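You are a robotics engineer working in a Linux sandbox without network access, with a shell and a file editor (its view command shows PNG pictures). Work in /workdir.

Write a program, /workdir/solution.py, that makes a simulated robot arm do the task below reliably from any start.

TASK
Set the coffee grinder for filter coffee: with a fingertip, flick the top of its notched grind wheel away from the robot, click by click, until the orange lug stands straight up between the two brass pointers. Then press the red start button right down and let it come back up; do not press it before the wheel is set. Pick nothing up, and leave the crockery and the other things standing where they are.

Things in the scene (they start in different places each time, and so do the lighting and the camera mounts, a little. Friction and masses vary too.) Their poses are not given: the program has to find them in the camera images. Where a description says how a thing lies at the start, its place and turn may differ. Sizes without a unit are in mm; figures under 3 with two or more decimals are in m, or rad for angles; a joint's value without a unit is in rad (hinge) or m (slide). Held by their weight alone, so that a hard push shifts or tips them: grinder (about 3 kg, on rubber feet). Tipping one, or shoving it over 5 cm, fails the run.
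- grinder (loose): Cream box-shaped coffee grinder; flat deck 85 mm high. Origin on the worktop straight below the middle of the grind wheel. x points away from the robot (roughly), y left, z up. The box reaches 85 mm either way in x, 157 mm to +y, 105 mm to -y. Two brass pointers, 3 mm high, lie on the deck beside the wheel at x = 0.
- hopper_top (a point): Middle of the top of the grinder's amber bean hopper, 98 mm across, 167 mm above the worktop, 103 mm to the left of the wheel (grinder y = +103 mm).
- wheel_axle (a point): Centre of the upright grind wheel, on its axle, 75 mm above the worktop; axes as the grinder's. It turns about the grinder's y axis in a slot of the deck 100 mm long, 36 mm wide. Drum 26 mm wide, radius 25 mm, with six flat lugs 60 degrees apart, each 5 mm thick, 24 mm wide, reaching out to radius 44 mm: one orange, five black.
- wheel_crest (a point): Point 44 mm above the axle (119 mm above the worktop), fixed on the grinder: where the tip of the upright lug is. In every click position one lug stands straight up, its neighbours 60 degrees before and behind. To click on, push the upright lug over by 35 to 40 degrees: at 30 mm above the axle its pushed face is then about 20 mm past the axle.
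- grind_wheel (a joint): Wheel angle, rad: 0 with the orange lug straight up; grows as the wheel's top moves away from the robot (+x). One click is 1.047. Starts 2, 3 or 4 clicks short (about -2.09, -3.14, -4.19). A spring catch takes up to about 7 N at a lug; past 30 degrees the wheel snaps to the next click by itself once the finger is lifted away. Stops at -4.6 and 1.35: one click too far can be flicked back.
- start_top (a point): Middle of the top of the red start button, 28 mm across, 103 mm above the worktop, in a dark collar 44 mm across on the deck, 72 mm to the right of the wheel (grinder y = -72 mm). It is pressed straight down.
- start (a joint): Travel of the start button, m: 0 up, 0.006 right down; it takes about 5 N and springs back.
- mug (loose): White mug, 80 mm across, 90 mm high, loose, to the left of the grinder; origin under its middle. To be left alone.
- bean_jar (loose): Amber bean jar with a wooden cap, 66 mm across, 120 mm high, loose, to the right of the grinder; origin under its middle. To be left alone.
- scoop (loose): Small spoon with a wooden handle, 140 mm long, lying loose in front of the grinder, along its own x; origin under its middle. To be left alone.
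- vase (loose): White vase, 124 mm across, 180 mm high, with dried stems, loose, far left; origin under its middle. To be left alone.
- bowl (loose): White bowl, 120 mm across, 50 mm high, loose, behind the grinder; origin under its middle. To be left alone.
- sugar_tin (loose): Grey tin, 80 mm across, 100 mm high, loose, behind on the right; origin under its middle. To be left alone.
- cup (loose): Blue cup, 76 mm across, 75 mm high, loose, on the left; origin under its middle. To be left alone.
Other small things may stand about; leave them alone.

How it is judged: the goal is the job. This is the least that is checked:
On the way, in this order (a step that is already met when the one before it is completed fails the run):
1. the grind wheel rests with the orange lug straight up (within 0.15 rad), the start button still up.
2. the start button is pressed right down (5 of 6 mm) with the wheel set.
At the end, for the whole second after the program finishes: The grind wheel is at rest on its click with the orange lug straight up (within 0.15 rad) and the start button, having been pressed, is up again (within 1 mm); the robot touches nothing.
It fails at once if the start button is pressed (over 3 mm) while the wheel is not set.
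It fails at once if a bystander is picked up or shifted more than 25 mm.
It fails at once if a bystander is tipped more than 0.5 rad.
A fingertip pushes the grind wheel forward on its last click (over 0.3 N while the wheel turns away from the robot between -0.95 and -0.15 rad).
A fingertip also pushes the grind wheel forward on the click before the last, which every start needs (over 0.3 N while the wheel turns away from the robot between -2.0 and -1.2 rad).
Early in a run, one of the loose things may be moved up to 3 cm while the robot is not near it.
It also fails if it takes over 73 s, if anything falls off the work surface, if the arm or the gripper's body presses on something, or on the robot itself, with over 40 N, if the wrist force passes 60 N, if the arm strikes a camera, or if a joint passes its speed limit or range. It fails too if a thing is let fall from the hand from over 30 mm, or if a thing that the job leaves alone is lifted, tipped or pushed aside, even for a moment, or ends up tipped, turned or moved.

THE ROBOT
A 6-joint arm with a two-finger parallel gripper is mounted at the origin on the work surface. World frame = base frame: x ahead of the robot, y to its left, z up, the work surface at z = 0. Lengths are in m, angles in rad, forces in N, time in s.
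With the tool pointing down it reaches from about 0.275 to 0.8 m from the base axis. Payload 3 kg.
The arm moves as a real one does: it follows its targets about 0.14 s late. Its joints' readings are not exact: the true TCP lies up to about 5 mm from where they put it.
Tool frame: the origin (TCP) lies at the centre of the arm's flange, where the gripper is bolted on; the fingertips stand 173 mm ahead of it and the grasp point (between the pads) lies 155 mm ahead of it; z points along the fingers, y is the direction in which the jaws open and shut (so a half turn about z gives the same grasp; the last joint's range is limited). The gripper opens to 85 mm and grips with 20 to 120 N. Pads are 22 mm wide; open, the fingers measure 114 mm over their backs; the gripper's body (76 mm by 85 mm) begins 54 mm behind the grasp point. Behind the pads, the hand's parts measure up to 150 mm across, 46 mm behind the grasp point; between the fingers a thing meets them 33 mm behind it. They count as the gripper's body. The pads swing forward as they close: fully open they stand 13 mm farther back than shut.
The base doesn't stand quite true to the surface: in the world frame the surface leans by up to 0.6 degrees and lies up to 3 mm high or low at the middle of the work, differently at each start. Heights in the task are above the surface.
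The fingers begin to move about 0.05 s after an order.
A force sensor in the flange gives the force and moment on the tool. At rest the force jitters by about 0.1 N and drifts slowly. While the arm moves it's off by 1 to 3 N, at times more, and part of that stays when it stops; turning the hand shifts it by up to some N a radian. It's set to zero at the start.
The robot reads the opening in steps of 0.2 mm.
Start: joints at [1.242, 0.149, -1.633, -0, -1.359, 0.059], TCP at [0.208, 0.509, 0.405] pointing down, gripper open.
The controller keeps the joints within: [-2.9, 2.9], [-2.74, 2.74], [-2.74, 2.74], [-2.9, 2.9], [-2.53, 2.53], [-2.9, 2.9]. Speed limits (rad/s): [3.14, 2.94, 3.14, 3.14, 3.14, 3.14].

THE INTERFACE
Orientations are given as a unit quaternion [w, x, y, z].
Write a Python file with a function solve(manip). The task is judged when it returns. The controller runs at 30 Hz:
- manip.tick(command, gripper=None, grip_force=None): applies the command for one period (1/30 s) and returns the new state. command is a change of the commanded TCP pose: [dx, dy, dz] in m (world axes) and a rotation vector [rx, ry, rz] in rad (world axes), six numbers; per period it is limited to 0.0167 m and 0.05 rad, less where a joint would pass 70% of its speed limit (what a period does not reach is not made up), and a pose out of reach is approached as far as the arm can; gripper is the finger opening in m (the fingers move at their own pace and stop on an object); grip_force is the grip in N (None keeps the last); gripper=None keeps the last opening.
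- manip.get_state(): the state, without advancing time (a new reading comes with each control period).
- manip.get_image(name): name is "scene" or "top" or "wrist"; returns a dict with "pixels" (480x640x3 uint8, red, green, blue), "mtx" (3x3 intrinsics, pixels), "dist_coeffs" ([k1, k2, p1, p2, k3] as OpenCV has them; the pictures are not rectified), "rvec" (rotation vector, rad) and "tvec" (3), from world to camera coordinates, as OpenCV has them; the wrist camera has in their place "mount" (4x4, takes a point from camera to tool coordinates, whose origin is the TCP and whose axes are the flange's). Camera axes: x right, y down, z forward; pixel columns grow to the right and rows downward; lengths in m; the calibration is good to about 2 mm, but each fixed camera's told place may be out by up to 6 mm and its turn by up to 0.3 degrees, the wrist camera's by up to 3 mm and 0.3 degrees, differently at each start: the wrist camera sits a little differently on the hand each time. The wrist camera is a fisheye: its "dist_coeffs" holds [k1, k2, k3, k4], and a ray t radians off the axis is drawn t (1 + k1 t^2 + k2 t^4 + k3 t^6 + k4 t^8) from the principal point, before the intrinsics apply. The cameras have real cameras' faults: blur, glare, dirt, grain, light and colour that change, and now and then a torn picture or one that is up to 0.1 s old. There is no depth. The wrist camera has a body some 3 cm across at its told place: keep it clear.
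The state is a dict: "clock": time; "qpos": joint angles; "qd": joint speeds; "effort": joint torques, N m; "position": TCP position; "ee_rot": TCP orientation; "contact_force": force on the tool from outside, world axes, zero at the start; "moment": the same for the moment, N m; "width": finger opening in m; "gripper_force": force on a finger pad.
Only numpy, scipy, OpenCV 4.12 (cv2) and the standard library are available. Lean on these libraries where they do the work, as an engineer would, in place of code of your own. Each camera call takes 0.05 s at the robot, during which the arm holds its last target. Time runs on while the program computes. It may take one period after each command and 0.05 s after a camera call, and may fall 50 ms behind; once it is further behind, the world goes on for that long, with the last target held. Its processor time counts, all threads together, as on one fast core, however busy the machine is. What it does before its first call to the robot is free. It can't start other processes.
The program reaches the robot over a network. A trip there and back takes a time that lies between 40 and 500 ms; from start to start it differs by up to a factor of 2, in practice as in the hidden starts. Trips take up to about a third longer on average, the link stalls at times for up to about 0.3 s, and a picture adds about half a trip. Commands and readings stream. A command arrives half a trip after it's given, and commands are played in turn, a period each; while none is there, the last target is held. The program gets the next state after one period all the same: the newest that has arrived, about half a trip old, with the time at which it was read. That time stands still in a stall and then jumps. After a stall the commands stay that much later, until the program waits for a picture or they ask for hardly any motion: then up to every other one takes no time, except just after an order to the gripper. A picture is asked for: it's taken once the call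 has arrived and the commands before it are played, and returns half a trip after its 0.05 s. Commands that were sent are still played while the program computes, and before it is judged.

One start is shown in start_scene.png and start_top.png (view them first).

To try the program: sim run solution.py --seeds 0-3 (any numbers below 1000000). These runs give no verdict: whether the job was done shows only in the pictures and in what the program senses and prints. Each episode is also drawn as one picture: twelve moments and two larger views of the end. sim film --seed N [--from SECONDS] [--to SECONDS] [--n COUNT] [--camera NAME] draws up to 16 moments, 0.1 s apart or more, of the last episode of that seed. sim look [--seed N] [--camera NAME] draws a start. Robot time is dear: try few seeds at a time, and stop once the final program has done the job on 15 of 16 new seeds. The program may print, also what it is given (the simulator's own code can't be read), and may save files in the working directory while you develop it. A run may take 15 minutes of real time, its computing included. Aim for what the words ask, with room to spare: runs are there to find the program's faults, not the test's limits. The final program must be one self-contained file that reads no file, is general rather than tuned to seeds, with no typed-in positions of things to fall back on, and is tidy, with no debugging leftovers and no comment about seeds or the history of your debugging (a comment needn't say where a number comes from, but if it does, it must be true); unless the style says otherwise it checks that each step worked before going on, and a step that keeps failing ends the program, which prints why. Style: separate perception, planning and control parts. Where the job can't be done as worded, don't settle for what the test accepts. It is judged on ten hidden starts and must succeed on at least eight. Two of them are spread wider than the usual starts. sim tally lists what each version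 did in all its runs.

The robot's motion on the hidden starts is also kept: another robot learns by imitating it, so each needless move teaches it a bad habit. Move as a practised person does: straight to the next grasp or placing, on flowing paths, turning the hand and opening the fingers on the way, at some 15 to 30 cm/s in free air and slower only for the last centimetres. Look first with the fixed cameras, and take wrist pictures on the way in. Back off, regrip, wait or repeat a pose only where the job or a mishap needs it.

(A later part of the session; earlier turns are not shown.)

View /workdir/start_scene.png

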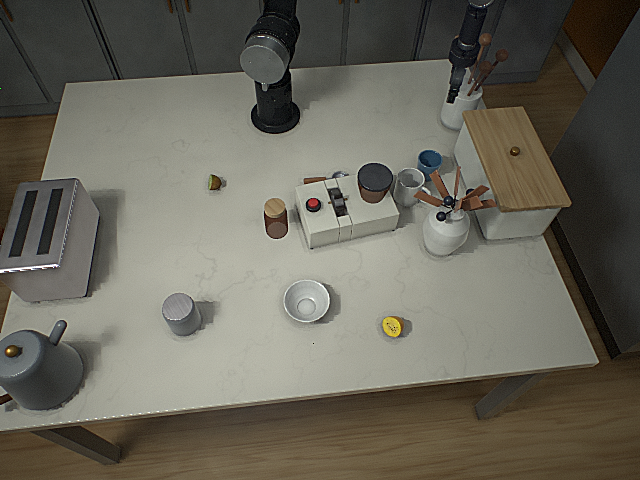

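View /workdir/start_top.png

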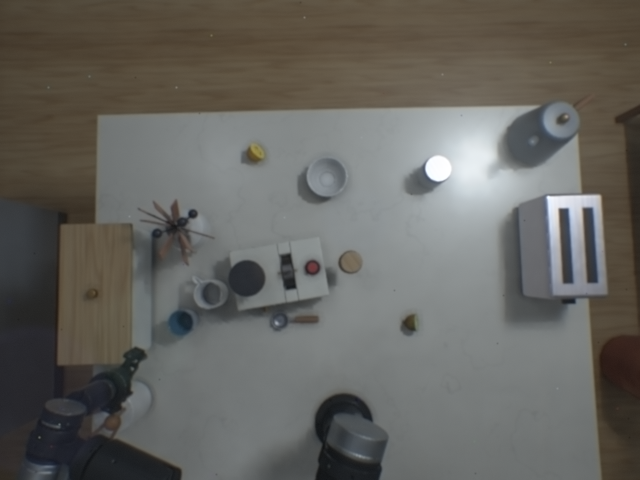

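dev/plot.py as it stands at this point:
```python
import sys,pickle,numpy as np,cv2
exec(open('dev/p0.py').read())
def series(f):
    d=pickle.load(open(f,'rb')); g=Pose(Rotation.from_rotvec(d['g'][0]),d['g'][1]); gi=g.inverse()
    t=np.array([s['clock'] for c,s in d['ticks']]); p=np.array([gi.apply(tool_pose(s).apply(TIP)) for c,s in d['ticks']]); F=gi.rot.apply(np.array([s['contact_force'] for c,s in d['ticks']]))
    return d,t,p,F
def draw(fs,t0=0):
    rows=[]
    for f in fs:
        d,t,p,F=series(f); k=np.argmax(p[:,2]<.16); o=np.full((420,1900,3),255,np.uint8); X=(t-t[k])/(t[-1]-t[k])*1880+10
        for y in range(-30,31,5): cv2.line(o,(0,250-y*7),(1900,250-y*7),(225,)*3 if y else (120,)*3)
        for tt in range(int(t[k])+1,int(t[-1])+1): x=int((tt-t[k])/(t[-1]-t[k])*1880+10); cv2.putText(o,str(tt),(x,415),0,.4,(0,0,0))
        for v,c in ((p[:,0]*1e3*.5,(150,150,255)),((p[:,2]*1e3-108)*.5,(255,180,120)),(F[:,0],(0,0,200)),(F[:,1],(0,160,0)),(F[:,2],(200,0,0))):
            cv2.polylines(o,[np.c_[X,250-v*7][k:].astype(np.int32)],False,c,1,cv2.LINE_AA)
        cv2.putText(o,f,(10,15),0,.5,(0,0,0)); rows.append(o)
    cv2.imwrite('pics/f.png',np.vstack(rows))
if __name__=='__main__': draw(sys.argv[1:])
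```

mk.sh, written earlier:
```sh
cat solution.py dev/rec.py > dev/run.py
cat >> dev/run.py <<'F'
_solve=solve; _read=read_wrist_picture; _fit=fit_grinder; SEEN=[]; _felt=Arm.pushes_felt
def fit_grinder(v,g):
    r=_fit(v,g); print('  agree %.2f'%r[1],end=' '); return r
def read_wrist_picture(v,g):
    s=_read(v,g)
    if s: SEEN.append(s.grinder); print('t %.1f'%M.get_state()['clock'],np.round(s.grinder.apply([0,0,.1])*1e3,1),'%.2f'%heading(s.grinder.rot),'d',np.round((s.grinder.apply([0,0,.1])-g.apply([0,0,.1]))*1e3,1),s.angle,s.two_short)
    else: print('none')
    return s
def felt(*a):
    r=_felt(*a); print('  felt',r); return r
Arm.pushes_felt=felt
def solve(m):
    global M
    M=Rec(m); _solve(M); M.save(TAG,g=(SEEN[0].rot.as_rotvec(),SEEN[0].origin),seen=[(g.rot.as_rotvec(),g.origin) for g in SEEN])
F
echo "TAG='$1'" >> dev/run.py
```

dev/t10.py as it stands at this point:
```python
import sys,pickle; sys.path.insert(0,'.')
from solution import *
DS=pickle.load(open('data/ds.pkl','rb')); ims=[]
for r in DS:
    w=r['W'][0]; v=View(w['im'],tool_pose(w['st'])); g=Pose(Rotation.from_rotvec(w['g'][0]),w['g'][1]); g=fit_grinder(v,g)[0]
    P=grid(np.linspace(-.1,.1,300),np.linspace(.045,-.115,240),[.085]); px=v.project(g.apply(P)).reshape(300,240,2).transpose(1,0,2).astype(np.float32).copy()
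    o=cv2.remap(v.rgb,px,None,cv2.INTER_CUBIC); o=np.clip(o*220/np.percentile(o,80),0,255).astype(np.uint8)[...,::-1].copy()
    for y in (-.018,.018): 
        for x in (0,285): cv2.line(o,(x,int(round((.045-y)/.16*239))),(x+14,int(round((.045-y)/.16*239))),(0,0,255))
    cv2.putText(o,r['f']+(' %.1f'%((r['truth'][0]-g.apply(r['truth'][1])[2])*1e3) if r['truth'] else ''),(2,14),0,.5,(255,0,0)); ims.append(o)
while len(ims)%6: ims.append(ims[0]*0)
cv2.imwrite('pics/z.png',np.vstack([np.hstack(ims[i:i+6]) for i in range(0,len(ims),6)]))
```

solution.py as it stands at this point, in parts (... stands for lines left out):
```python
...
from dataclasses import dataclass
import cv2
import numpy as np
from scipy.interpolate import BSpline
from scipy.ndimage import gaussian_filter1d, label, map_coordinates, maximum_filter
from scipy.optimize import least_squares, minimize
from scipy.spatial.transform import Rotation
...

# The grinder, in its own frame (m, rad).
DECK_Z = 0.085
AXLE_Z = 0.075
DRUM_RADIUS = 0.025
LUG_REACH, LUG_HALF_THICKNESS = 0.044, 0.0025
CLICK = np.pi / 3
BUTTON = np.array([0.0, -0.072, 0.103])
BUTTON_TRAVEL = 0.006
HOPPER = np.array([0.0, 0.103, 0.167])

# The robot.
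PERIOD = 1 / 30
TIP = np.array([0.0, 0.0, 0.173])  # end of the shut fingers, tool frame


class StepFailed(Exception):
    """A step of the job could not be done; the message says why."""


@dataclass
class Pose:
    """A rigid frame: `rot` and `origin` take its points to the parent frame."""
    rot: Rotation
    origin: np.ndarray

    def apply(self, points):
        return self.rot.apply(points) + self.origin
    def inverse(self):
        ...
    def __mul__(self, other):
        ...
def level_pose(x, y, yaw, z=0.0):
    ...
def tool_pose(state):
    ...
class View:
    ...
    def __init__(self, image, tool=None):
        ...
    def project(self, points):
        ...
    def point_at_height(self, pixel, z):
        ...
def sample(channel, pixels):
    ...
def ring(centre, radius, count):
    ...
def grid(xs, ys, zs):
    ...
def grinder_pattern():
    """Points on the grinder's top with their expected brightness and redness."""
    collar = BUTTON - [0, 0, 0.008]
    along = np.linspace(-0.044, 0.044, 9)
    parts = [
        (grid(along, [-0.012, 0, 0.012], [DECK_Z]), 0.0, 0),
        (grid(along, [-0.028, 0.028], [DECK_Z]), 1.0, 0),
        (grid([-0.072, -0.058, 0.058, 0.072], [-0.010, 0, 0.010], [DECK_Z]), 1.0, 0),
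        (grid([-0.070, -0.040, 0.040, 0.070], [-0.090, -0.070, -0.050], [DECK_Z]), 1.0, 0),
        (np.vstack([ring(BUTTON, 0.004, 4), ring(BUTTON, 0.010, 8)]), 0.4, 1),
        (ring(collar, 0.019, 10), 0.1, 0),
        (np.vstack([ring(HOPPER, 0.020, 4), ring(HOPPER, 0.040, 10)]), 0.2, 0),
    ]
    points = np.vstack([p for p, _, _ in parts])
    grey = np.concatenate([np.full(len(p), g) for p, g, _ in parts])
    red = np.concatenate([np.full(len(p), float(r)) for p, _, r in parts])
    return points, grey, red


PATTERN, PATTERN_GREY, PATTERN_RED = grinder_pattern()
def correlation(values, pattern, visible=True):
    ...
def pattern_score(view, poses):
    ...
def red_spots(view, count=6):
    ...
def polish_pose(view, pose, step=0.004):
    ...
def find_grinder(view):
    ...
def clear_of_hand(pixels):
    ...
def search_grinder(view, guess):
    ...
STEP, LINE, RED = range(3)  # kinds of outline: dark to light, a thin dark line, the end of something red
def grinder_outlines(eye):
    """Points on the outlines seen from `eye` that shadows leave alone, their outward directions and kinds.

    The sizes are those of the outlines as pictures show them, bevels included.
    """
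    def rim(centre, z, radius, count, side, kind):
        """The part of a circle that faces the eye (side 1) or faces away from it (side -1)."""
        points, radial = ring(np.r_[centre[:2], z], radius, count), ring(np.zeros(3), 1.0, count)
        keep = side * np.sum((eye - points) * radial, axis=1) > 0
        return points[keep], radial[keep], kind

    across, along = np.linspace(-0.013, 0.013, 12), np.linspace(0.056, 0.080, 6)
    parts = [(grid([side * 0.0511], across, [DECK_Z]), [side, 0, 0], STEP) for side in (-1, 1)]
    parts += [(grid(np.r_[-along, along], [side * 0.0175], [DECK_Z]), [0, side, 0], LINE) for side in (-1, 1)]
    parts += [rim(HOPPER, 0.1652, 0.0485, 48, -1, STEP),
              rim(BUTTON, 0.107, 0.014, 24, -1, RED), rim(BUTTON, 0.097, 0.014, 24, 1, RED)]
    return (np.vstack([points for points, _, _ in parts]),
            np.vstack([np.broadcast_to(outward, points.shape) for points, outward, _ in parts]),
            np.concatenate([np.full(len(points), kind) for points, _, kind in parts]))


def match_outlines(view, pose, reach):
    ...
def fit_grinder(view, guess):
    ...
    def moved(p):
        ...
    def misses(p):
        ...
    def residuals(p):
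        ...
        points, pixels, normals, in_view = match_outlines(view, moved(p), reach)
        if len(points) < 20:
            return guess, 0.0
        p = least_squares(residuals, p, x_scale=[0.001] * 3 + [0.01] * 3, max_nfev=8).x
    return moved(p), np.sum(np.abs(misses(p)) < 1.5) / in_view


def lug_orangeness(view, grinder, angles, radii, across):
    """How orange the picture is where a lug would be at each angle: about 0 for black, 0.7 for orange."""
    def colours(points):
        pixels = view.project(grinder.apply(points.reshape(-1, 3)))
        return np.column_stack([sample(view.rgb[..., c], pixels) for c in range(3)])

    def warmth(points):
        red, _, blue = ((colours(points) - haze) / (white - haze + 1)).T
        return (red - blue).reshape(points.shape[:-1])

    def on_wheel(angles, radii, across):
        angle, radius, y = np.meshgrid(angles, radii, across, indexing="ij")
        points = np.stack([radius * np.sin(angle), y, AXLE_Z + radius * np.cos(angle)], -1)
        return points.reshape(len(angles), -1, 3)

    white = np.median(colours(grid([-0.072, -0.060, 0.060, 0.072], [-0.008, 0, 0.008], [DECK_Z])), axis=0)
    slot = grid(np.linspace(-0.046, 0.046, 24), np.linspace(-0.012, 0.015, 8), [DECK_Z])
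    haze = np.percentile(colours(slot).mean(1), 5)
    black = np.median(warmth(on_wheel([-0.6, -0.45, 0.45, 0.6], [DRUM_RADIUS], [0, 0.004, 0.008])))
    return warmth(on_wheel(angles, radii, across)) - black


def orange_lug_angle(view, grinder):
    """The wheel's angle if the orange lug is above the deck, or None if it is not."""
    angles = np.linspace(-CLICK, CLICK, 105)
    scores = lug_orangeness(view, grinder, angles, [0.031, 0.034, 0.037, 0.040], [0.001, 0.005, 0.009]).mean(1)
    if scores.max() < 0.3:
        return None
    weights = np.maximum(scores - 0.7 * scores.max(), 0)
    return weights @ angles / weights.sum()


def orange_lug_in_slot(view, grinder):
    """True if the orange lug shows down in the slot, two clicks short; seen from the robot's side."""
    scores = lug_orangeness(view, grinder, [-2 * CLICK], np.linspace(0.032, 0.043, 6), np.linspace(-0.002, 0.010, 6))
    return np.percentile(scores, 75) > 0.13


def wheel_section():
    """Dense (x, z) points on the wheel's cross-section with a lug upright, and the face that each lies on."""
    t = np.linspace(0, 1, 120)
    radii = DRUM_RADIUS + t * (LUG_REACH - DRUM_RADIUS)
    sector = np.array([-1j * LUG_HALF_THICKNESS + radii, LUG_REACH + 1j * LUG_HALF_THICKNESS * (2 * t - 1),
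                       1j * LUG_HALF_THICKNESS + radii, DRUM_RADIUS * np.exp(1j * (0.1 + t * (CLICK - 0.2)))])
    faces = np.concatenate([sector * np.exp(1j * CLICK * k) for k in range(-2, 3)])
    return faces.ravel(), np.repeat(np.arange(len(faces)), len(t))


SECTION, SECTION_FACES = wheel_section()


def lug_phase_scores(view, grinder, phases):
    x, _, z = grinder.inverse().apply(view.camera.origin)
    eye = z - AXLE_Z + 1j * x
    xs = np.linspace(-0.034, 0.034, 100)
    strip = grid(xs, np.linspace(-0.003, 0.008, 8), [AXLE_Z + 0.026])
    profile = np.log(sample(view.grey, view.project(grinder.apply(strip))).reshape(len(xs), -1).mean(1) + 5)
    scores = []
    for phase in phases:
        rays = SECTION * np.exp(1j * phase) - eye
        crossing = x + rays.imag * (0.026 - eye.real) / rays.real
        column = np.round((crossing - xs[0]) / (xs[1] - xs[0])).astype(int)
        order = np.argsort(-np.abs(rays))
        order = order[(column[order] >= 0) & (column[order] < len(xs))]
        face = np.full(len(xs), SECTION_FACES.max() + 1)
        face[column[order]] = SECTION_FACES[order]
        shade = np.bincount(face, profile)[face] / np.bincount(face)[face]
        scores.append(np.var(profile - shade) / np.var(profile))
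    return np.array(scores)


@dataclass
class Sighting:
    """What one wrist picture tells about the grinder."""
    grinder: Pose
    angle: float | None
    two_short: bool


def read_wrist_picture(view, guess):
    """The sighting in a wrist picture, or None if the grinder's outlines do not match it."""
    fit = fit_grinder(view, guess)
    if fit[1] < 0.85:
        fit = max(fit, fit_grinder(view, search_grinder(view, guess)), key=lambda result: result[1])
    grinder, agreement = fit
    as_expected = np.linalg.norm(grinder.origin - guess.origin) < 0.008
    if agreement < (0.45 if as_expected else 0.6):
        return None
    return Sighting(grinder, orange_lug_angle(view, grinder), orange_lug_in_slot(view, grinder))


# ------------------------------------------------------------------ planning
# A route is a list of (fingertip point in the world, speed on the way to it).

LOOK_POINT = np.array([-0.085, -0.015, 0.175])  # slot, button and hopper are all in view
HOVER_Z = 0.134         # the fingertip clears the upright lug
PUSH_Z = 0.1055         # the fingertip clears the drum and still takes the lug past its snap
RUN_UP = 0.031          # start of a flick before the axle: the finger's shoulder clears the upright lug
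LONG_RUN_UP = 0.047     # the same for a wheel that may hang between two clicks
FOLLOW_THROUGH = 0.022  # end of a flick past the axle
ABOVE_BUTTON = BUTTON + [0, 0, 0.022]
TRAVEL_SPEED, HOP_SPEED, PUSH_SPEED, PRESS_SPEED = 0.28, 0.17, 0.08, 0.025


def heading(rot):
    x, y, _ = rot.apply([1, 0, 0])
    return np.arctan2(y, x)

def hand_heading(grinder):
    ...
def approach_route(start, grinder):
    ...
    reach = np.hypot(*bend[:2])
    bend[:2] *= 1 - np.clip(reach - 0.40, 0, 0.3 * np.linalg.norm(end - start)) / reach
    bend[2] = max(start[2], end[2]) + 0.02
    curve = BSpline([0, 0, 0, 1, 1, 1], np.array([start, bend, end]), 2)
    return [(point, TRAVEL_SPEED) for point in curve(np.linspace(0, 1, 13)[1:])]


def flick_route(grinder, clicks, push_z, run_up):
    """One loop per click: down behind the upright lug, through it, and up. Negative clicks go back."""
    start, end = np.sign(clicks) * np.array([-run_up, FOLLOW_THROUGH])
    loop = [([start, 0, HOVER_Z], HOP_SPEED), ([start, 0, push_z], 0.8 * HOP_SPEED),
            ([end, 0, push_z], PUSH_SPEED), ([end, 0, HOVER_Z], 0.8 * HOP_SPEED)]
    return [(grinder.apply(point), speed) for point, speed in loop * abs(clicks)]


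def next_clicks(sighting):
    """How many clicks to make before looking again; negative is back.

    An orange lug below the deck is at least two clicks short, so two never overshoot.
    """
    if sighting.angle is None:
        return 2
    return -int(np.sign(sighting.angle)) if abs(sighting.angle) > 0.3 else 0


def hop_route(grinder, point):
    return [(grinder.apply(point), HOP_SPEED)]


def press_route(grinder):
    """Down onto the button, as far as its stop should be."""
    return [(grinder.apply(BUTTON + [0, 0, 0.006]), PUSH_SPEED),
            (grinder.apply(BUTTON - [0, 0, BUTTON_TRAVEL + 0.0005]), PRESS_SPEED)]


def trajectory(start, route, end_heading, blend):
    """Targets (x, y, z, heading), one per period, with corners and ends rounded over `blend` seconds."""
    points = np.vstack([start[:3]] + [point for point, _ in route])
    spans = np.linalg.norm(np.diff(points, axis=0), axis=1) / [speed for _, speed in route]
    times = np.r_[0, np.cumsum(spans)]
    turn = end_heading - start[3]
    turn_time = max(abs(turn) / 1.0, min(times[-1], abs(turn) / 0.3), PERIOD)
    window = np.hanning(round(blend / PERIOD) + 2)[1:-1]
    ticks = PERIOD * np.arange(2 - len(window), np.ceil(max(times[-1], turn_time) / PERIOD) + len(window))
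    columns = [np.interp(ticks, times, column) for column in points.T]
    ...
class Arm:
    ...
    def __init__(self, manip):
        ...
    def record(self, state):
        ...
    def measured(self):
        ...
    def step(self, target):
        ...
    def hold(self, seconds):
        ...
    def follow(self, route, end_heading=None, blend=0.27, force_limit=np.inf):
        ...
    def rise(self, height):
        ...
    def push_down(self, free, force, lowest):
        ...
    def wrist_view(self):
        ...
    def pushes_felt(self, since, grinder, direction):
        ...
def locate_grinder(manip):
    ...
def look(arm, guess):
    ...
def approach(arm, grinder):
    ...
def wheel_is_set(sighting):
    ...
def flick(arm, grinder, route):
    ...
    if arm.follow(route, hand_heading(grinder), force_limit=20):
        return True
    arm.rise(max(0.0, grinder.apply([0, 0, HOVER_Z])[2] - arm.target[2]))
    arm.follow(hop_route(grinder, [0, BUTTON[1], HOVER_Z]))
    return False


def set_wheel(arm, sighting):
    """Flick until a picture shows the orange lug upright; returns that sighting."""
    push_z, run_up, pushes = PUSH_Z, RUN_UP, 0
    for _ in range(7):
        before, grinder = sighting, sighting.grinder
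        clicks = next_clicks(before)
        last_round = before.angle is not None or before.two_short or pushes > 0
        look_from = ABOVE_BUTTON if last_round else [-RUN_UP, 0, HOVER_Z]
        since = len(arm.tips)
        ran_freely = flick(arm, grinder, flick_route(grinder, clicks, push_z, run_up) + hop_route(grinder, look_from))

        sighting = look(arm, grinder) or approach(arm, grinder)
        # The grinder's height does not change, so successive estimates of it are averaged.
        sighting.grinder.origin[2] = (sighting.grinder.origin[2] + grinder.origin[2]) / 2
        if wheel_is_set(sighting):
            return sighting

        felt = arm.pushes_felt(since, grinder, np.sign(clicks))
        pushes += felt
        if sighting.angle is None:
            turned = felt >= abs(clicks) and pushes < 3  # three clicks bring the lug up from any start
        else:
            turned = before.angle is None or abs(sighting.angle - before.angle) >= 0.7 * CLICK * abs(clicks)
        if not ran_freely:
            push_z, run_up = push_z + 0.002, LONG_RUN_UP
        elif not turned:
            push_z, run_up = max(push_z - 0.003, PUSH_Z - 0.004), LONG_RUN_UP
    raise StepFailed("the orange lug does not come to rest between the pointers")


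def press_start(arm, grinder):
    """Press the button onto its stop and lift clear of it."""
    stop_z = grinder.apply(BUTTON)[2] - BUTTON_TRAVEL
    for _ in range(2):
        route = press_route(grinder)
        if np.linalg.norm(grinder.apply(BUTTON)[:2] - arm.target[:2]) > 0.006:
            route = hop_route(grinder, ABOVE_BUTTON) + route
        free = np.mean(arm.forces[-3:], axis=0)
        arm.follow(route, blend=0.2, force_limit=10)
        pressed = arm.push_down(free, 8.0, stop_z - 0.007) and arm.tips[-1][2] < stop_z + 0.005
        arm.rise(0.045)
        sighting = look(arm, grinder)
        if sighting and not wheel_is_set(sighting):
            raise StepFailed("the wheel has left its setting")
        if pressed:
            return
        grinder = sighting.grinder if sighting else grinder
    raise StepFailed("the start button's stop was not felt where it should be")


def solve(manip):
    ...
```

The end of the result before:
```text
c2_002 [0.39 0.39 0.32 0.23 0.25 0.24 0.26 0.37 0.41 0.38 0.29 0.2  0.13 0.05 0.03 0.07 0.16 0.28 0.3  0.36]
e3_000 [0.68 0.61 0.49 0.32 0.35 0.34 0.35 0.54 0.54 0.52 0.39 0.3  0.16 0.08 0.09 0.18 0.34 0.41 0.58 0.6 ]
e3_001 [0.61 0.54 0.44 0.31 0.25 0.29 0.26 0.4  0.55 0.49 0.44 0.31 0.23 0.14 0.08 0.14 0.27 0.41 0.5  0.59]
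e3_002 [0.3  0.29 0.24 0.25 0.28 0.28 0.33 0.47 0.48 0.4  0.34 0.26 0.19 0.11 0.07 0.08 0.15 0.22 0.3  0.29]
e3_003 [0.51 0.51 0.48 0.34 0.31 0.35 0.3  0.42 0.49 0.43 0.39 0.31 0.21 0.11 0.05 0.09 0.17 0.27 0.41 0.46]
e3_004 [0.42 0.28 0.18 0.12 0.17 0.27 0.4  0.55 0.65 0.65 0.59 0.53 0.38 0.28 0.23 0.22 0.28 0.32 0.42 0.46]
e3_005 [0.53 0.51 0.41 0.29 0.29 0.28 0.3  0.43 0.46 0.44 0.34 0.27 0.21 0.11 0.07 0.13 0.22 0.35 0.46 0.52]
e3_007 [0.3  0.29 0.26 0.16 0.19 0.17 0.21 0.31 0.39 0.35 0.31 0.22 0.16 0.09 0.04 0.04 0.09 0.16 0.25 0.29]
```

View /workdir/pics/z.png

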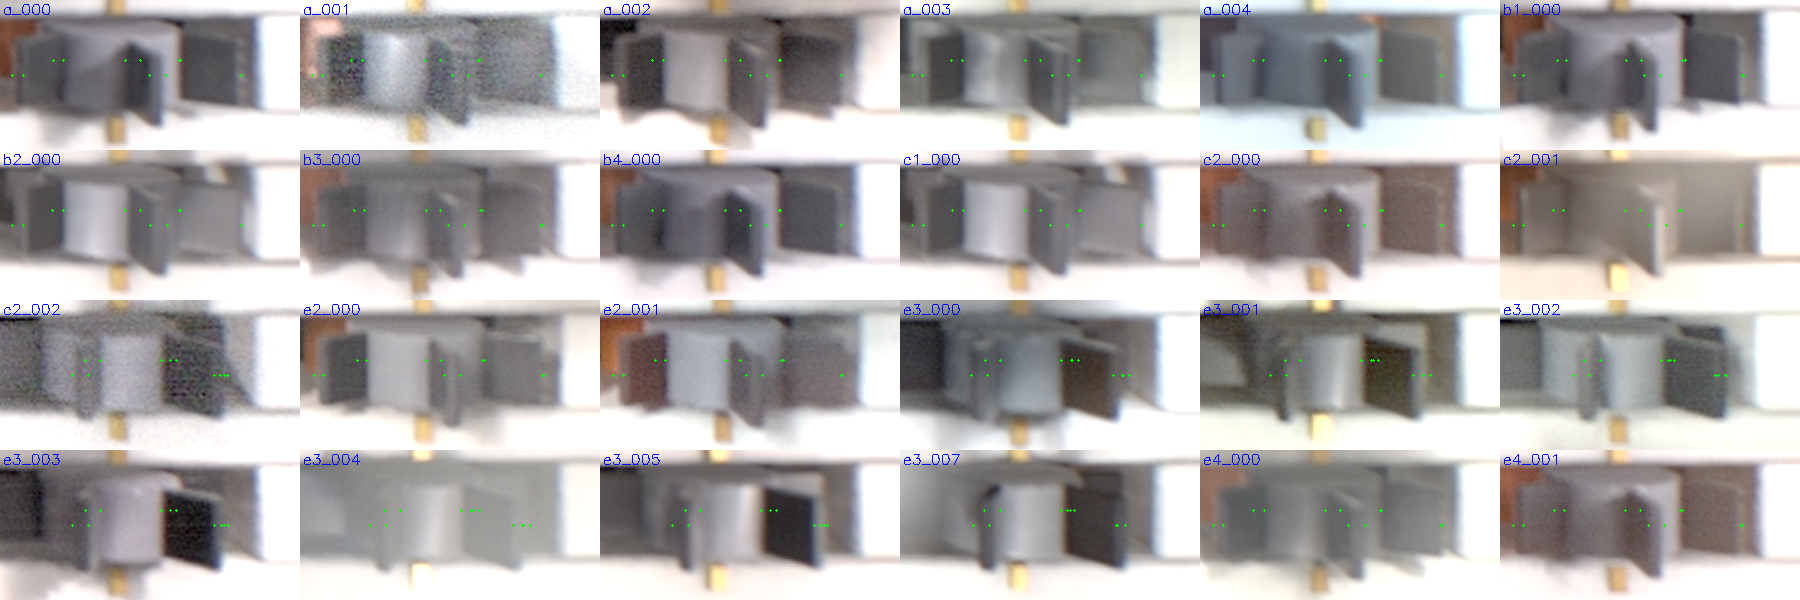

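```bash
cd /workdir; python - <<'E'
s=open('solution.py').read()
def rep(a,b):
    global s
    assert s.count(a)==1,a
    s=s.replace(a,b)
a=s.index("def lug_orangeness"); b=s.index("def orange_lug_angle")
s=s[:a]+'''def lug_points(angles, radii, across):
    """For each angle, a patch of points in the middle plane of a lug standing at that angle."""
    angle, radius, y = np.meshgrid(angles, radii, across, indexing="ij")
    points = np.stack([radius * np.sin(angle), y, AXLE_Z + radius * np.cos(angle)], -1)
    return points.reshape(len(angles), -1, 3)


def shades(view, grinder, points):
    """Colours at grinder points, scaled so that the slot's depths are 0 and the deck is 1."""
    def colours(where):
        pixels = view.project(grinder.apply(where.reshape(-1, 3)))
        return np.stack([sample(view.rgb[..., c], pixels) for c in range(3)], -1).reshape(where.shape)

    deck = grid([-0.072, -0.060, 0.060, 0.072], [-0.008, 0, 0.008], [DECK_Z])
    slot = grid(np.linspace(-0.046, 0.046, 24), np.linspace(-0.012, 0.015, 8), [DECK_Z])
    white, black = np.median(colours(deck), axis=0), np.percentile(colours(slot).mean(1), 5)
    return (colours(points) - black) / np.maximum(white - black, 1)


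def lug_orangeness(view, grinder, angles, radii, across):
    """How orange the picture is where a lug would be at each angle: about 0 for black, 0.7 for orange."""
    drum = lug_points([-0.6, -0.45, 0.45, 0.6], [DRUM_RADIUS], [0, 0.004, 0.008])
    on_lugs, on_drum = (shades(view, grinder, points) @ [1, 0, -1]
                        for points in (lug_points(angles, radii, across), drum))
    return on_lugs - np.median(on_drum)


'''+s[b:]
a=s.index("def wheel_section"); b=s.index("@dataclass\nclass Sighting")
s=s[:a]+'''def wheel_section():
    """Dense points (up + i forward) on the wheel's cross-section with a lug upright, and the face of each."""
    t = np.linspace(0, 1, 120)
    radii = DRUM_RADIUS + t * (LUG_REACH - DRUM_RADIUS)
    sector = np.array([-1j * LUG_HALF_THICKNESS + radii, LUG_REACH + 1j * LUG_HALF_THICKNESS * (2 * t - 1),
                       1j * LUG_HALF_THICKNESS + radii, DRUM_RADIUS * np.exp(1j * (0.1 + t * (CLICK - 0.2)))])
    faces = np.concatenate([sector * np.exp(1j * CLICK * k) for k in range(-2, 3)])
    return faces.ravel(), np.repeat(np.arange(len(faces)), len(t))


SECTION, SECTION_FACES = wheel_section()


def shading_misfit(view, grinder, phases):
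    """The least variance along the wheel's top that one shade per face leaves, over these turns of the wheel."""
    eye_x, _, eye_z = grinder.inverse().apply(view.camera.origin) - [0, 0, AXLE_Z]
    xs = np.linspace(-0.025, 0.025, 100) - 0.12 * eye_x
    strip = grid(xs, np.linspace(-0.005, 0.008, 8), [AXLE_Z + DRUM_RADIUS])
    profile = np.log(sample(view.grey, view.project(grinder.apply(strip))).reshape(len(xs), -1).mean(1) + 5)
    misfits = []
    for phase in phases:
        rays = SECTION * np.exp(1j * phase) - complex(eye_z, eye_x)
        crossing = eye_x + rays.imag * (DRUM_RADIUS - eye_z) / rays.real
        column = np.round((crossing - xs[0]) / (xs[1] - xs[0])).astype(int)
        far_to_near = np.argsort(-np.abs(rays))
        far_to_near = far_to_near[(column[far_to_near] >= 0) & (column[far_to_near] < len(xs))]
        face = np.full(len(xs), -1)
        face[column[far_to_near]] = SECTION_FACES[far_to_near]
        basis = gaussian_filter1d((face[:, None] == np.unique(face)).astype(float), 1.5, axis=0, mode="nearest")
        misfits.append(np.var(profile - basis @ np.linalg.lstsq(basis, profile, rcond=None)[0]))
    return min(misfits) + 1e-5


def hanging_evidence(view, grinder):
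    """Positive if the wheel hangs midway between two clicks, negative if a lug stands upright.

    Two cues are added: which of the two explains the shading of the wheel's faces,
    and which lug corner shows dark against the deck.
    """
    slack = np.array([-0.05, 0.0, 0.05])
    shading = np.log(shading_misfit(view, grinder, slack) / shading_misfit(view, grinder, slack + CLICK / 2))
    corners = lug_points([0.0, CLICK / 2], [0.040, 0.042], [-0.011, -0.010])
    upright, leaning = shades(view, grinder, corners).mean((1, 2))
    return shading + 3 * (upright - leaning)


'''+s[b:]
open('solution.py','w').write(s)
E
sed -n '1,/^        S.append/p' dev/t12.py > dev/t14.py; cat >> dev/t14.py <<'E'
H=np.array([s[2] for s in S]); K=np.array([s[3] for s in S])
L=np.array([hanging_evidence(v,g) for v,g,*_ in S])
for k in range(3): print(k,np.sort(L[~H&(K==k)])[-8:],np.sort(L[H&(K==k)])[:8])
for l,s in zip(L,S):
    if (l if s[2] else -l)<.8: print(round(l,2),s[2:],orange_lug_angle(*s[:2]))
E
python dev/t14.py
```

```text
0 [-2.02 -1.98 -1.61 -1.61 -1.5  -1.49 -1.34 -1.33] [1.57 1.71 1.8  1.85 1.88 2.03 2.17 2.22]
1 [-3.16 -3.15 -3.05 -3.01 -2.98 -2.92 -2.89 -2.82] [1.44 1.47 1.58 1.85 2.02 2.25 2.38 2.49]
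2 [0.29 0.29 0.3  0.3  0.31 0.33 0.42 0.54] [1.22 1.28 1.31 2.01 2.05 2.15 2.31 2.39]
-0.23 (False, 2, 'a_000') -0.02096272699654732
-0.29 (False, 2, 'a_000') -0.021630676424697966
-0.32 (False, 2, 'a_000') -0.018405584767302793
0.16 (False, 2, 'a_000') -0.013295227704136926
-0.19 (False, 2, 'a_000') -0.011108463679173708
-0.13 (False, 2, 'a_000') -0.01671822531369143
-0.12 (False, 2, 'a_001') 0.030094231955711093
0.08 (False, 2, 'a_001') 0.02527157327097201
0.03 (False, 2, 'a_001') 0.028093420541491124
0.19 (False, 2, 'a_001') 0.03302361225020725
0.05 (False, 2, 'a_001') 0.0326133511345258
0.22 (False, 2, 'a_001') 0.031218742874888926
-0.57 (False, 2, 'a_002') 0.004678038175647639
-0.69 (False, 2, 'a_002') 0.002482736351440475
-0.6 (False, 2, 'a_002') 0.0020847921086979485
-0.52 (False, 2, 'a_002') 0.005941665469543796
-0.32 (False, 2, 'a_002') 8.053593405897928e-05
-0.35 (False, 2, 'a_002') 0.002599884420530165
0.24 (False, 2, 'a_003') 0.031205279642123662
0.07 (False, 2, 'a_003') 0.032357219938952006
0.21 (False, 2, 'a_003') 0.031632549397826025
0.16 (False, 2, 'a_003') 0.03301748592976569
0.1 (False, 2, 'a_003') 0.029189459312281892
0.08 (False, 2, 'a_003') 0.030754609900042317
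0.31 (False, 2, 'a_004') -0.017122691230095136
0.27 (False, 2, 'a_004') -0.016765781359045898
0.29 (False, 2, 'a_004') -0.022482750603709068
0.54 (False, 2, 'a_004') -0.01659165357571543
0.42 (False, 2, 'a_004') -0.014571844567839465
0.3 (False, 2, 'a_004') -0.017823815380896158
-0.09 (False, 2, 'b1_000') -0.011619727789070385
-0.36 (False, 2, 'b1_000') -0.011680765149748546
-0.45 (False, 2, 'b1_000') -0.012581306937420081
-0.17 (False, 2, 'b1_000') -0.014613082932969453
-0.34 (False, 2, 'b1_000') -0.015387090397339242
-0.45 (False, 2, 'b1_000') -0.007511940141535782
0.03 (False, 2, 'b3_000') 0.0194779927256926
0.07 (False, 2, 'b3_000') 0.01947954177237124
-0.01 (False, 2, 'b3_000') 0.020868263169817335
0.03 (False, 2, 'b3_000') 0.014930824009801877
0.05 (False, 2, 'b3_000') 0.01611884920340391
-0.14 (False, 2, 'b3_000') 0.013906016690647716
-0.26 (False, 2, 'b4_000') -0.0074469195945332375
-0.56 (False, 2, 'b4_000') -0.005724386977702778
-0.66 (False, 2, 'b4_000') -0.006986517381895721
0.16 (False, 2, 'b4_000') -0.00382854125014853
0.06 (False, 2, 'b4_000') -0.004703202207258137
0.03 (False, 2, 'b4_000') -0.004043070389158089
-0.31 (False, 2, 'b4_001') 0.004489886942922946
-0.2 (False, 2, 'b4_001') 0.0007082405667717898
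-0.03 (False, 2, 'b4_001') 0.009382141401048686
0.29 (False, 2, 'b4_001') 0.003080109696240829
0.33 (False, 2, 'b4_001') 0.0024250578046215586
0.27 (False, 2, 'b4_001') 0.0029993945504301
-0.28 (False, 2, 'c2_000') -0.025046372383860083
-0.15 (False, 2, 'c2_000') -0.018376587345908663
-0.29 (False, 2, 'c2_000') -0.017185490328937444
-0.29 (False, 2, 'c2_000') -0.019943539544666926
-0.25 (False, 2, 'c2_000') -0.0157812891289582
-0.45 (False, 2, 'c2_000') -0.01606549935920374
-0.22 (False, 2, 'c2_001') -0.006393533095947456
-0.41 (False, 2, 'c2_001') -0.0006611314102545668
-0.36 (False, 2, 'c2_001') -0.006468007403495324
-0.25 (False, 2, 'c2_001') -0.0024411383797151996
-0.25 (False, 2, 'c2_001') -0.0007971674727430698
-0.48 (False, 2, 'c2_001') 0.007857031291527735
-0.79 (False, 2, 'c2_002') 0.009962326308405461
0.23 (False, 2, 'e2_000') 0.02163655693041851
0.09 (False, 2, 'e2_000') 0.022033882993804044
0.15 (False, 2, 'e2_000') 0.02253793798768616
0.27 (False, 2, 'e2_000') 0.022532405179181175
0.01 (False, 2, 'e2_000') 0.016391251063728848
0.05 (False, 2, 'e2_000') 0.023226879711675155
0.29 (False, 2, 'e2_001') 0.025607579407779846
0.25 (False, 2, 'e2_001') 0.029831120106099982
0.12 (False, 2, 'e2_001') 0.02662888590853453
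0.3 (False, 2, 'e2_001') 0.025048871735004904
0.28 (False, 2, 'e2_001') 0.02811669073922682
0.2 (False, 2, 'e2_001') 0.030741709595305405
-0.28 (False, 2, 'e4_001') -0.025046372383860083
-0.35 (False, 2, 'e4_001') -0.02483662958525918
-0.3 (False, 2, 'e4_001') -0.01482514837604846
```

```bash
cd /workdir; python - <<'E'
s=open('solution.py').read()
def rep(a,b):
    global s
    assert s.count(a)==1,a
    s=s.replace(a,b)
rep("BUTTON = np.array([0.0, -0.072, 0.103])","BUTTON = np.array([0.0, -0.072, 0.107])  # its top as touch and pictures find it, 4 mm above nominal")
rep("collar = BUTTON - [0, 0, 0.008]","collar = BUTTON - [0, 0, 0.012]")
rep("rim(BUTTON, 0.107, ","rim(BUTTON, BUTTON[2], ")
rep("shades(view, grinder, corners).mean((1, 2))","shades(view, grinder, corners).min(2).mean(1)")
rep('''    angle: float | None
    two_short: bool
''','''    angle: float | None  # of the orange lug, if it is above the deck
    two_short: bool      # the orange lug shows down in the slot
    hanging: bool        # the wheel rests on the catch's dead point, midway between two clicks
''')
rep("    return Sighting(grinder, orange_lug_angle(view, grinder), orange_lug_in_slot(view, grinder))\n",
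'''    angle = orange_lug_angle(view, grinder)
    orange_on_top = angle is not None and abs(angle) < 0.3
    hanging = not orange_on_top and hanging_evidence(view, grinder) > 0
    return Sighting(grinder, angle, orange_lug_in_slot(view, grinder), hanging)
''')
rep("HOVER_Z = 0.134 ","HOVER_Z = 0.137 ")
rep("PUSH_Z = 0.1055 ","PUSH_Z = 0.1075 ")
rep("LONG_RUN_UP = 0.047     # the same for a wheel that may hang between two clicks\n","")
rep("BUTTON + [0, 0, 0.022]","BUTTON + [0, 0, 0.021]")
a=s.index("def flick_route"); b=s.index("def hop_route")
s=s[:a]+'''def next_clicks(sighting):
    """How many flicks to make before looking again; negative is back.

    An orange lug below the deck is at least two flicks short, so two never overshoot.
    """
    if sighting.angle is None:
        return 2
    return -int(np.sign(sighting.angle)) if abs(sighting.angle) > 0.3 else 0


def flick_route(sighting, clicks, push_z):
    """One loop per flick: down behind the upright lug, through it, and up.

    A hanging wheel has no upright lug: there the first flick comes down between the two top lugs.
    """
    route = []
    for i in range(abs(clicks)):
        run_up = 0.0 if sighting.hanging and i == 0 else RUN_UP
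        start, end = np.sign(clicks) * np.array([-run_up, FOLLOW_THROUGH])
        route += [([start, 0, HOVER_Z], HOP_SPEED), ([start, 0, push_z], DIP_SPEED),
                  ([end, 0, push_z], PUSH_SPEED), ([end, 0, HOVER_Z], DIP_SPEED)]
    return [(sighting.grinder.apply(point), speed) for point, speed in route]


'''+s[b:]
rep("TRAVEL_SPEED, HOP_SPEED, PUSH_SPEED, PRESS_SPEED = 0.28, 0.17, 0.08, 0.025","TRAVEL_SPEED, HOP_SPEED, DIP_SPEED, PUSH_SPEED, PRESS_SPEED = 0.28, 0.17, 0.13, 0.08, 0.025")
a=s.index("def set_wheel"); b=s.index("def press_start")
s=s[:a]+'''def flicks_worked(before, after, felt, made):
    """Whether a round of flicks turned the wheel, given the pushes felt in it and the flicks made in all."""
    if after.hanging:
        return False
    if after.angle is None:  # three flicks bring the orange lug above the deck from any start
        return felt >= abs(next_clicks(before)) - before.hanging and made < 3
    if before.angle is None or before.hanging or next_clicks(before) == 0:
        return True
    return abs(after.angle - before.angle) > CLICK / 2


def set_wheel(arm, sighting):
    """Flick until a picture shows the orange lug upright; returns that sighting."""
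    push_z, made = PUSH_Z, 0
    for _ in range(8):
        before, grinder = sighting, sighting.grinder
        clicks = next_clicks(before)
        last_round = before.angle is not None or made > 0 or (before.two_short and not before.hanging)
        look_from = ABOVE_BUTTON if last_round else [-RUN_UP, 0, HOVER_Z]
        since = len(arm.tips)
        ran_freely = flick(arm, grinder, flick_route(before, clicks, push_z) + hop_route(grinder, look_from))
        made += abs(clicks)

        sighting = look(arm, grinder) or approach(arm, grinder)
        # The grinder's height does not change, so successive estimates of it are averaged.
        sighting.grinder.origin[2] = (sighting.grinder.origin[2] + grinder.origin[2]) / 2
        if wheel_is_set(sighting):
            return sighting
        if not ran_freely:
            push_z += 0.002
        elif not flicks_worked(before, sighting, arm.pushes_felt(since, grinder, np.sign(clicks)), made):
            push_z = max(push_z - 0.0025, PUSH_Z - 0.005)
    raise StepFailed("the orange lug does not come to rest between the pointers")


'''+s[b:]
open('solution.py','w').write(s)
E
sed -i 's/s.angle,s.two_short)/s.angle,s.two_short,"HANG" if s.hanging else "")/' dev/mk.sh; python dev/t14.py | head -3; python dev/t5.py 'data/e[23]_*' 'data/a_*' 'data/c*' | tail -12
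sh dev/mk.sh d1; sim run dev/run.py --seeds 30,102,59,104 | grep -v drawn; python dev/plot.py data/d1*
```

View /workdir/pics/f.png

```text
0 [-2.01 -1.96 -1.63 -1.63 -1.52 -1.47 -1.34 -1.31] [1.72 1.76 1.78 1.84 1.86 2.05 2.18 2.22]
1 [-3.17 -3.13 -3.08 -3.03 -3.02 -2.9  -2.9  -2.82] [1.51 1.52 1.67 1.84 2.04 2.25 2.41 2.48]
2 [-0.44 -0.42 -0.39 -0.36 -0.34 -0.33 -0.33 -0.26] [1.19 1.26 1.27 2.   2.06 2.17 2.31 2.35]
data/c1_000.pkl 2 [ 0.1 -0.   0.3] -0.0447752458826961 None True False
data/e3_004.pkl 0 [0.  0.  0.3] -0.27437239817307674 None True False
302 0 2 [0.1 0.1 0.3]
[62.3 62.7 64.6 65.9 66.4 66.8]
seed 30: ran (15.73 s)
  peaks (forces smoothed over 0.04 s; joint_speed as a share of its limit): {'wrist_N': 19.95, 'joint_speed': 0.4}
  printed:
      agree 0.97 t 3.6 [441.2  80.   95.4] 0.60 d [ 4.4 -4.1 -4.6] None False HANG
      agree 0.98 t 7.7 [440.1  78.5  96.6] 0.59 d [-1.1 -1.5  1.2] None True 
      felt 1
      agree 0.97 t 11.8 [442.9  80.9  98.8] 0.60 d [2.8 2.4 2.9] -0.004661393299164508 False 
      agree 0.97 t 14.2 [441.7  80.7  99.9] 0.60 d [-1.2 -0.2  2.5] 0.0016741041199217037 False 
    Done: the orange lug is upright and the start button was pressed to its stop.
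    saved data/d1_002.pkl
seed 102: ran (15.16 s)
  peaks (forces smoothed over 0.04 s; joint_speed as a share of its limit): {'wrist_N': 13.78, 'joint_speed': 0.21}
  printed:
      agree 0.92 t 3.3 [519.5  58.3  97.6] -0.33 d [-6.7 -7.6 -2.4] None False HANG
      agree 0.99 t 7.3 [517.9  60.5  97.3] -0.33 d [-1.5  2.2 -0.3] None True 
      felt 1
      agree 0.92 t 11.2 [518.   58.4  98.8] -0.33 d [ 0.1 -2.1  1.3] 0.007174099509071529 False 
      agree 0.95 t 13.7 [517.5  58.4 100.4] -0.33 d [-0.5 -0.1  2.3] 0.00760446319516529 False 
    Done: the orange lug is upright and the start button was pressed to its stop.
    saved data/d1_001.pkl
seed 59: ran (15.11 s)
  peaks (forces smoothed over 0.04 s; joint_speed as a share of its limit): {'wrist_N': 24.15, 'joint_speed': 0.24}
  printed:
      agree 1.00 t 3.4 [442.7  18.8  99.2] -0.37 d [ 0.4 -0.5 -0.8] None False HANG
      agree 0.88 t 7.3 [440.8  21.5  99.9] -0.36 d [-1.9  2.7  0.7] None True 
      felt 1
      agree 1.00 t 11.3 [442.8  19.1 102.3] -0.37 d [ 1.9 -2.3  2.8] 0.0038745339956258533 False 
      agree 1.00 t 13.7 [442.9  20.1 105.3] -0.37 d [0.1 0.9 4.3] 0.00151149766142795 False 
    Done: the orange lug is upright and the start button was pressed to its stop.
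    saved data/d1_003.pkl
seed 104: ran (14.94 s)
  peaks (forces smoothed over 0.04 s; joint_speed as a share of its limit): {'wrist_N': 25.87, 'joint_speed': 0.23}
  printed:
      agree 0.98 t 3.2 [479.   15.1 102.7] -0.48 d [ 3.4 -8.2  2.7] None False HANG
      agree 1.00 t 7.0 [476.2  16.4 100.7] -0.48 d [-2.8  1.3 -2. ] None True 
      felt 1
      agree 1.00 t 10.8 [476.9  14.9 100.4] -0.47 d [ 0.7 -1.5 -1.3] 0.00020387031238869348 False 
      agree 1.00 t 13.5 [476.7  14.9 102.2] -0.48 d [-0.2  0.   1.2] 0.002493211402858943 False 
    Done: the orange lug is upright and the start button was pressed to its stop.
    saved data/d1_000.pkl
4 run
```

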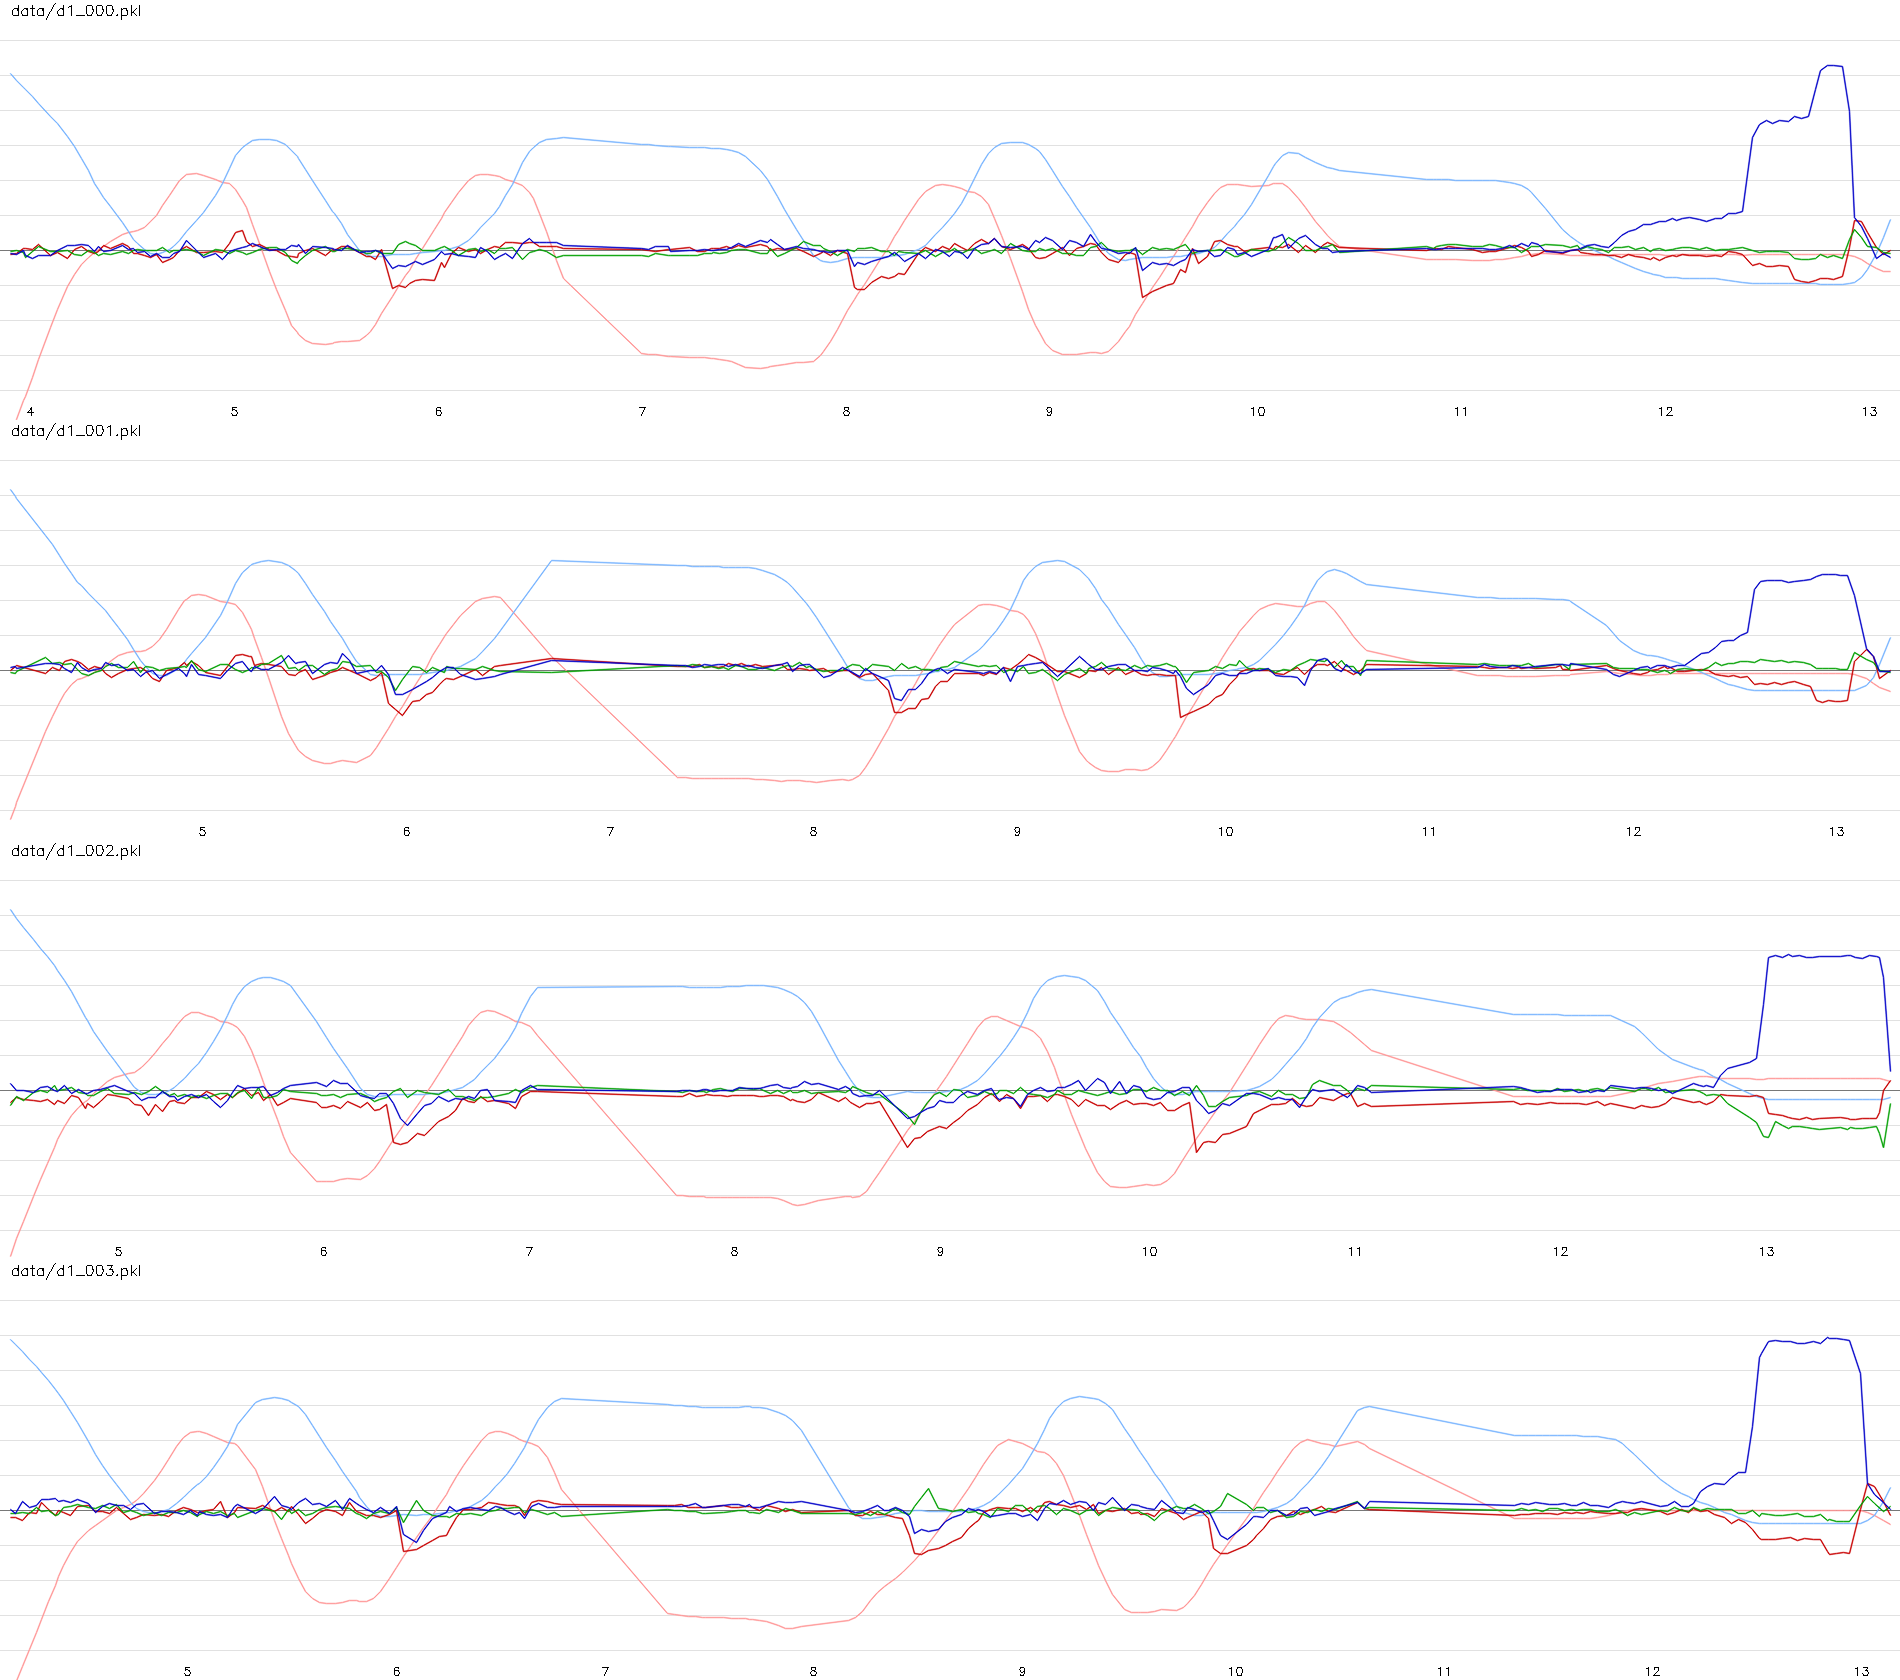

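```bash
cd /workdir; python - <<'E'
s=open('solution.py').read()
def rep(a,b):
    global s
    assert s.count(a)==1,a
    s=s.replace(a,b)
rep('''    slot = grid(np.linspace(-0.046, 0.046, 24), np.linspace(-0.012, 0.015, 8), [DECK_Z])
    white, black = np.median(colours(deck), axis=0), np.percentile(colours(slot).mean(1), 5)
''','''    slot = grid(np.linspace(-0.046, 0.046, 24), np.linspace(-0.012, 0.015, 8), [DECK_Z])
    white, black = np.median(colours(deck), axis=0), np.percentile(colours(slot), 10, axis=0)
''')
open('dev/alt.py','w').write(s)
E
cat > dev/t15.py <<'E'
import sys,pickle; sys.path[:0]=['.','dev']
from solution import *
import solution,alt
np.set_printoptions(suppress=True,precision=2,linewidth=200)
DS=pickle.load(open('data/ds.pkl','rb')); rng=np.random.default_rng(1); R=[]
A=np.linspace(-CLICK,CLICK,105)
for r in DS:
    for j,w in enumerate(r['W'][:4]):
      v=View(w['im'],tool_pose(w['st'])); g,a=fit_grinder(v,Pose(Rotation.from_rotvec(w['g'][0]),w['g'][1])); an=orange_lug_angle(v,g); two=orange_lug_in_slot(v,g)
      if r['f']=='c1_000' and j==3: continue
      for deg in range(7):
        im=dict(w['im'])
        if deg:
            p=im['pixels'].astype(np.float32); h=rng.uniform(0,.5)
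            p=cv2.GaussianBlur(p,(0,0),rng.uniform(.3,1.6))*(1-h)+h*p.mean()*1.5; p=p*rng.uniform(.85,1.15,3)*rng.uniform(.6,1.2)+rng.normal(0,rng.uniform(0,5),p.shape); im['pixels']=np.clip(p,0,255).astype(np.uint8)
        v=View(im,tool_pose(w['st'])); row=[an is not None,two,j==0,deg]
        for M in (solution,alt):
            row+=[M.lug_orangeness(v,g,A,[0.031,0.034,0.037,0.040],[0.001,0.005,0.009]).mean(1).max(),np.percentile(M.lug_orangeness(v,g,[-2*CLICK],np.linspace(0.032,0.043,6),np.linspace(-0.002,0.010,6)),75)]
        R.append(row)
R=np.array(R,float)
for c in (4,6):
  for m in (R[:,3]==0,R[:,3]>0):
    print(c,'up: no',np.sort(R[m&(R[:,0]==0),c])[-5:],'yes',np.sort(R[m&(R[:,0]==1),c])[:5],' slot: no',np.sort(R[m&(R[:,2]==1)&(R[:,1]==0),c+1])[-4:],'yes',np.sort(R[m&(R[:,2]==1)&(R[:,1]==1),c+1])[:4])
E
python dev/t15.py
```

```text
4 up: no [0.07 0.09 0.11 0.11 0.17] yes [0.57 0.59 0.6  0.62 0.64]  slot: no [0.05 0.06 0.06 0.07] yes [0.19 0.22 0.25 0.26]
4 up: no [0.2  0.2  0.21 0.23 0.24] yes [0.55 0.57 0.57 0.58 0.58]  slot: no [0.1  0.11 0.16 0.19] yes [0.18 0.19 0.19 0.19]
6 up: no [0.07 0.09 0.09 0.1  0.13] yes [0.62 0.63 0.64 0.65 0.67]  slot: no [0.04 0.06 0.06 0.08] yes [0.17 0.22 0.25 0.26]
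6 up: no [0.15 0.17 0.17 0.17 0.23] yes [0.61 0.62 0.62 0.62 0.63]  slot: no [0.1  0.11 0.11 0.17] yes [0.15 0.16 0.16 0.17]
```

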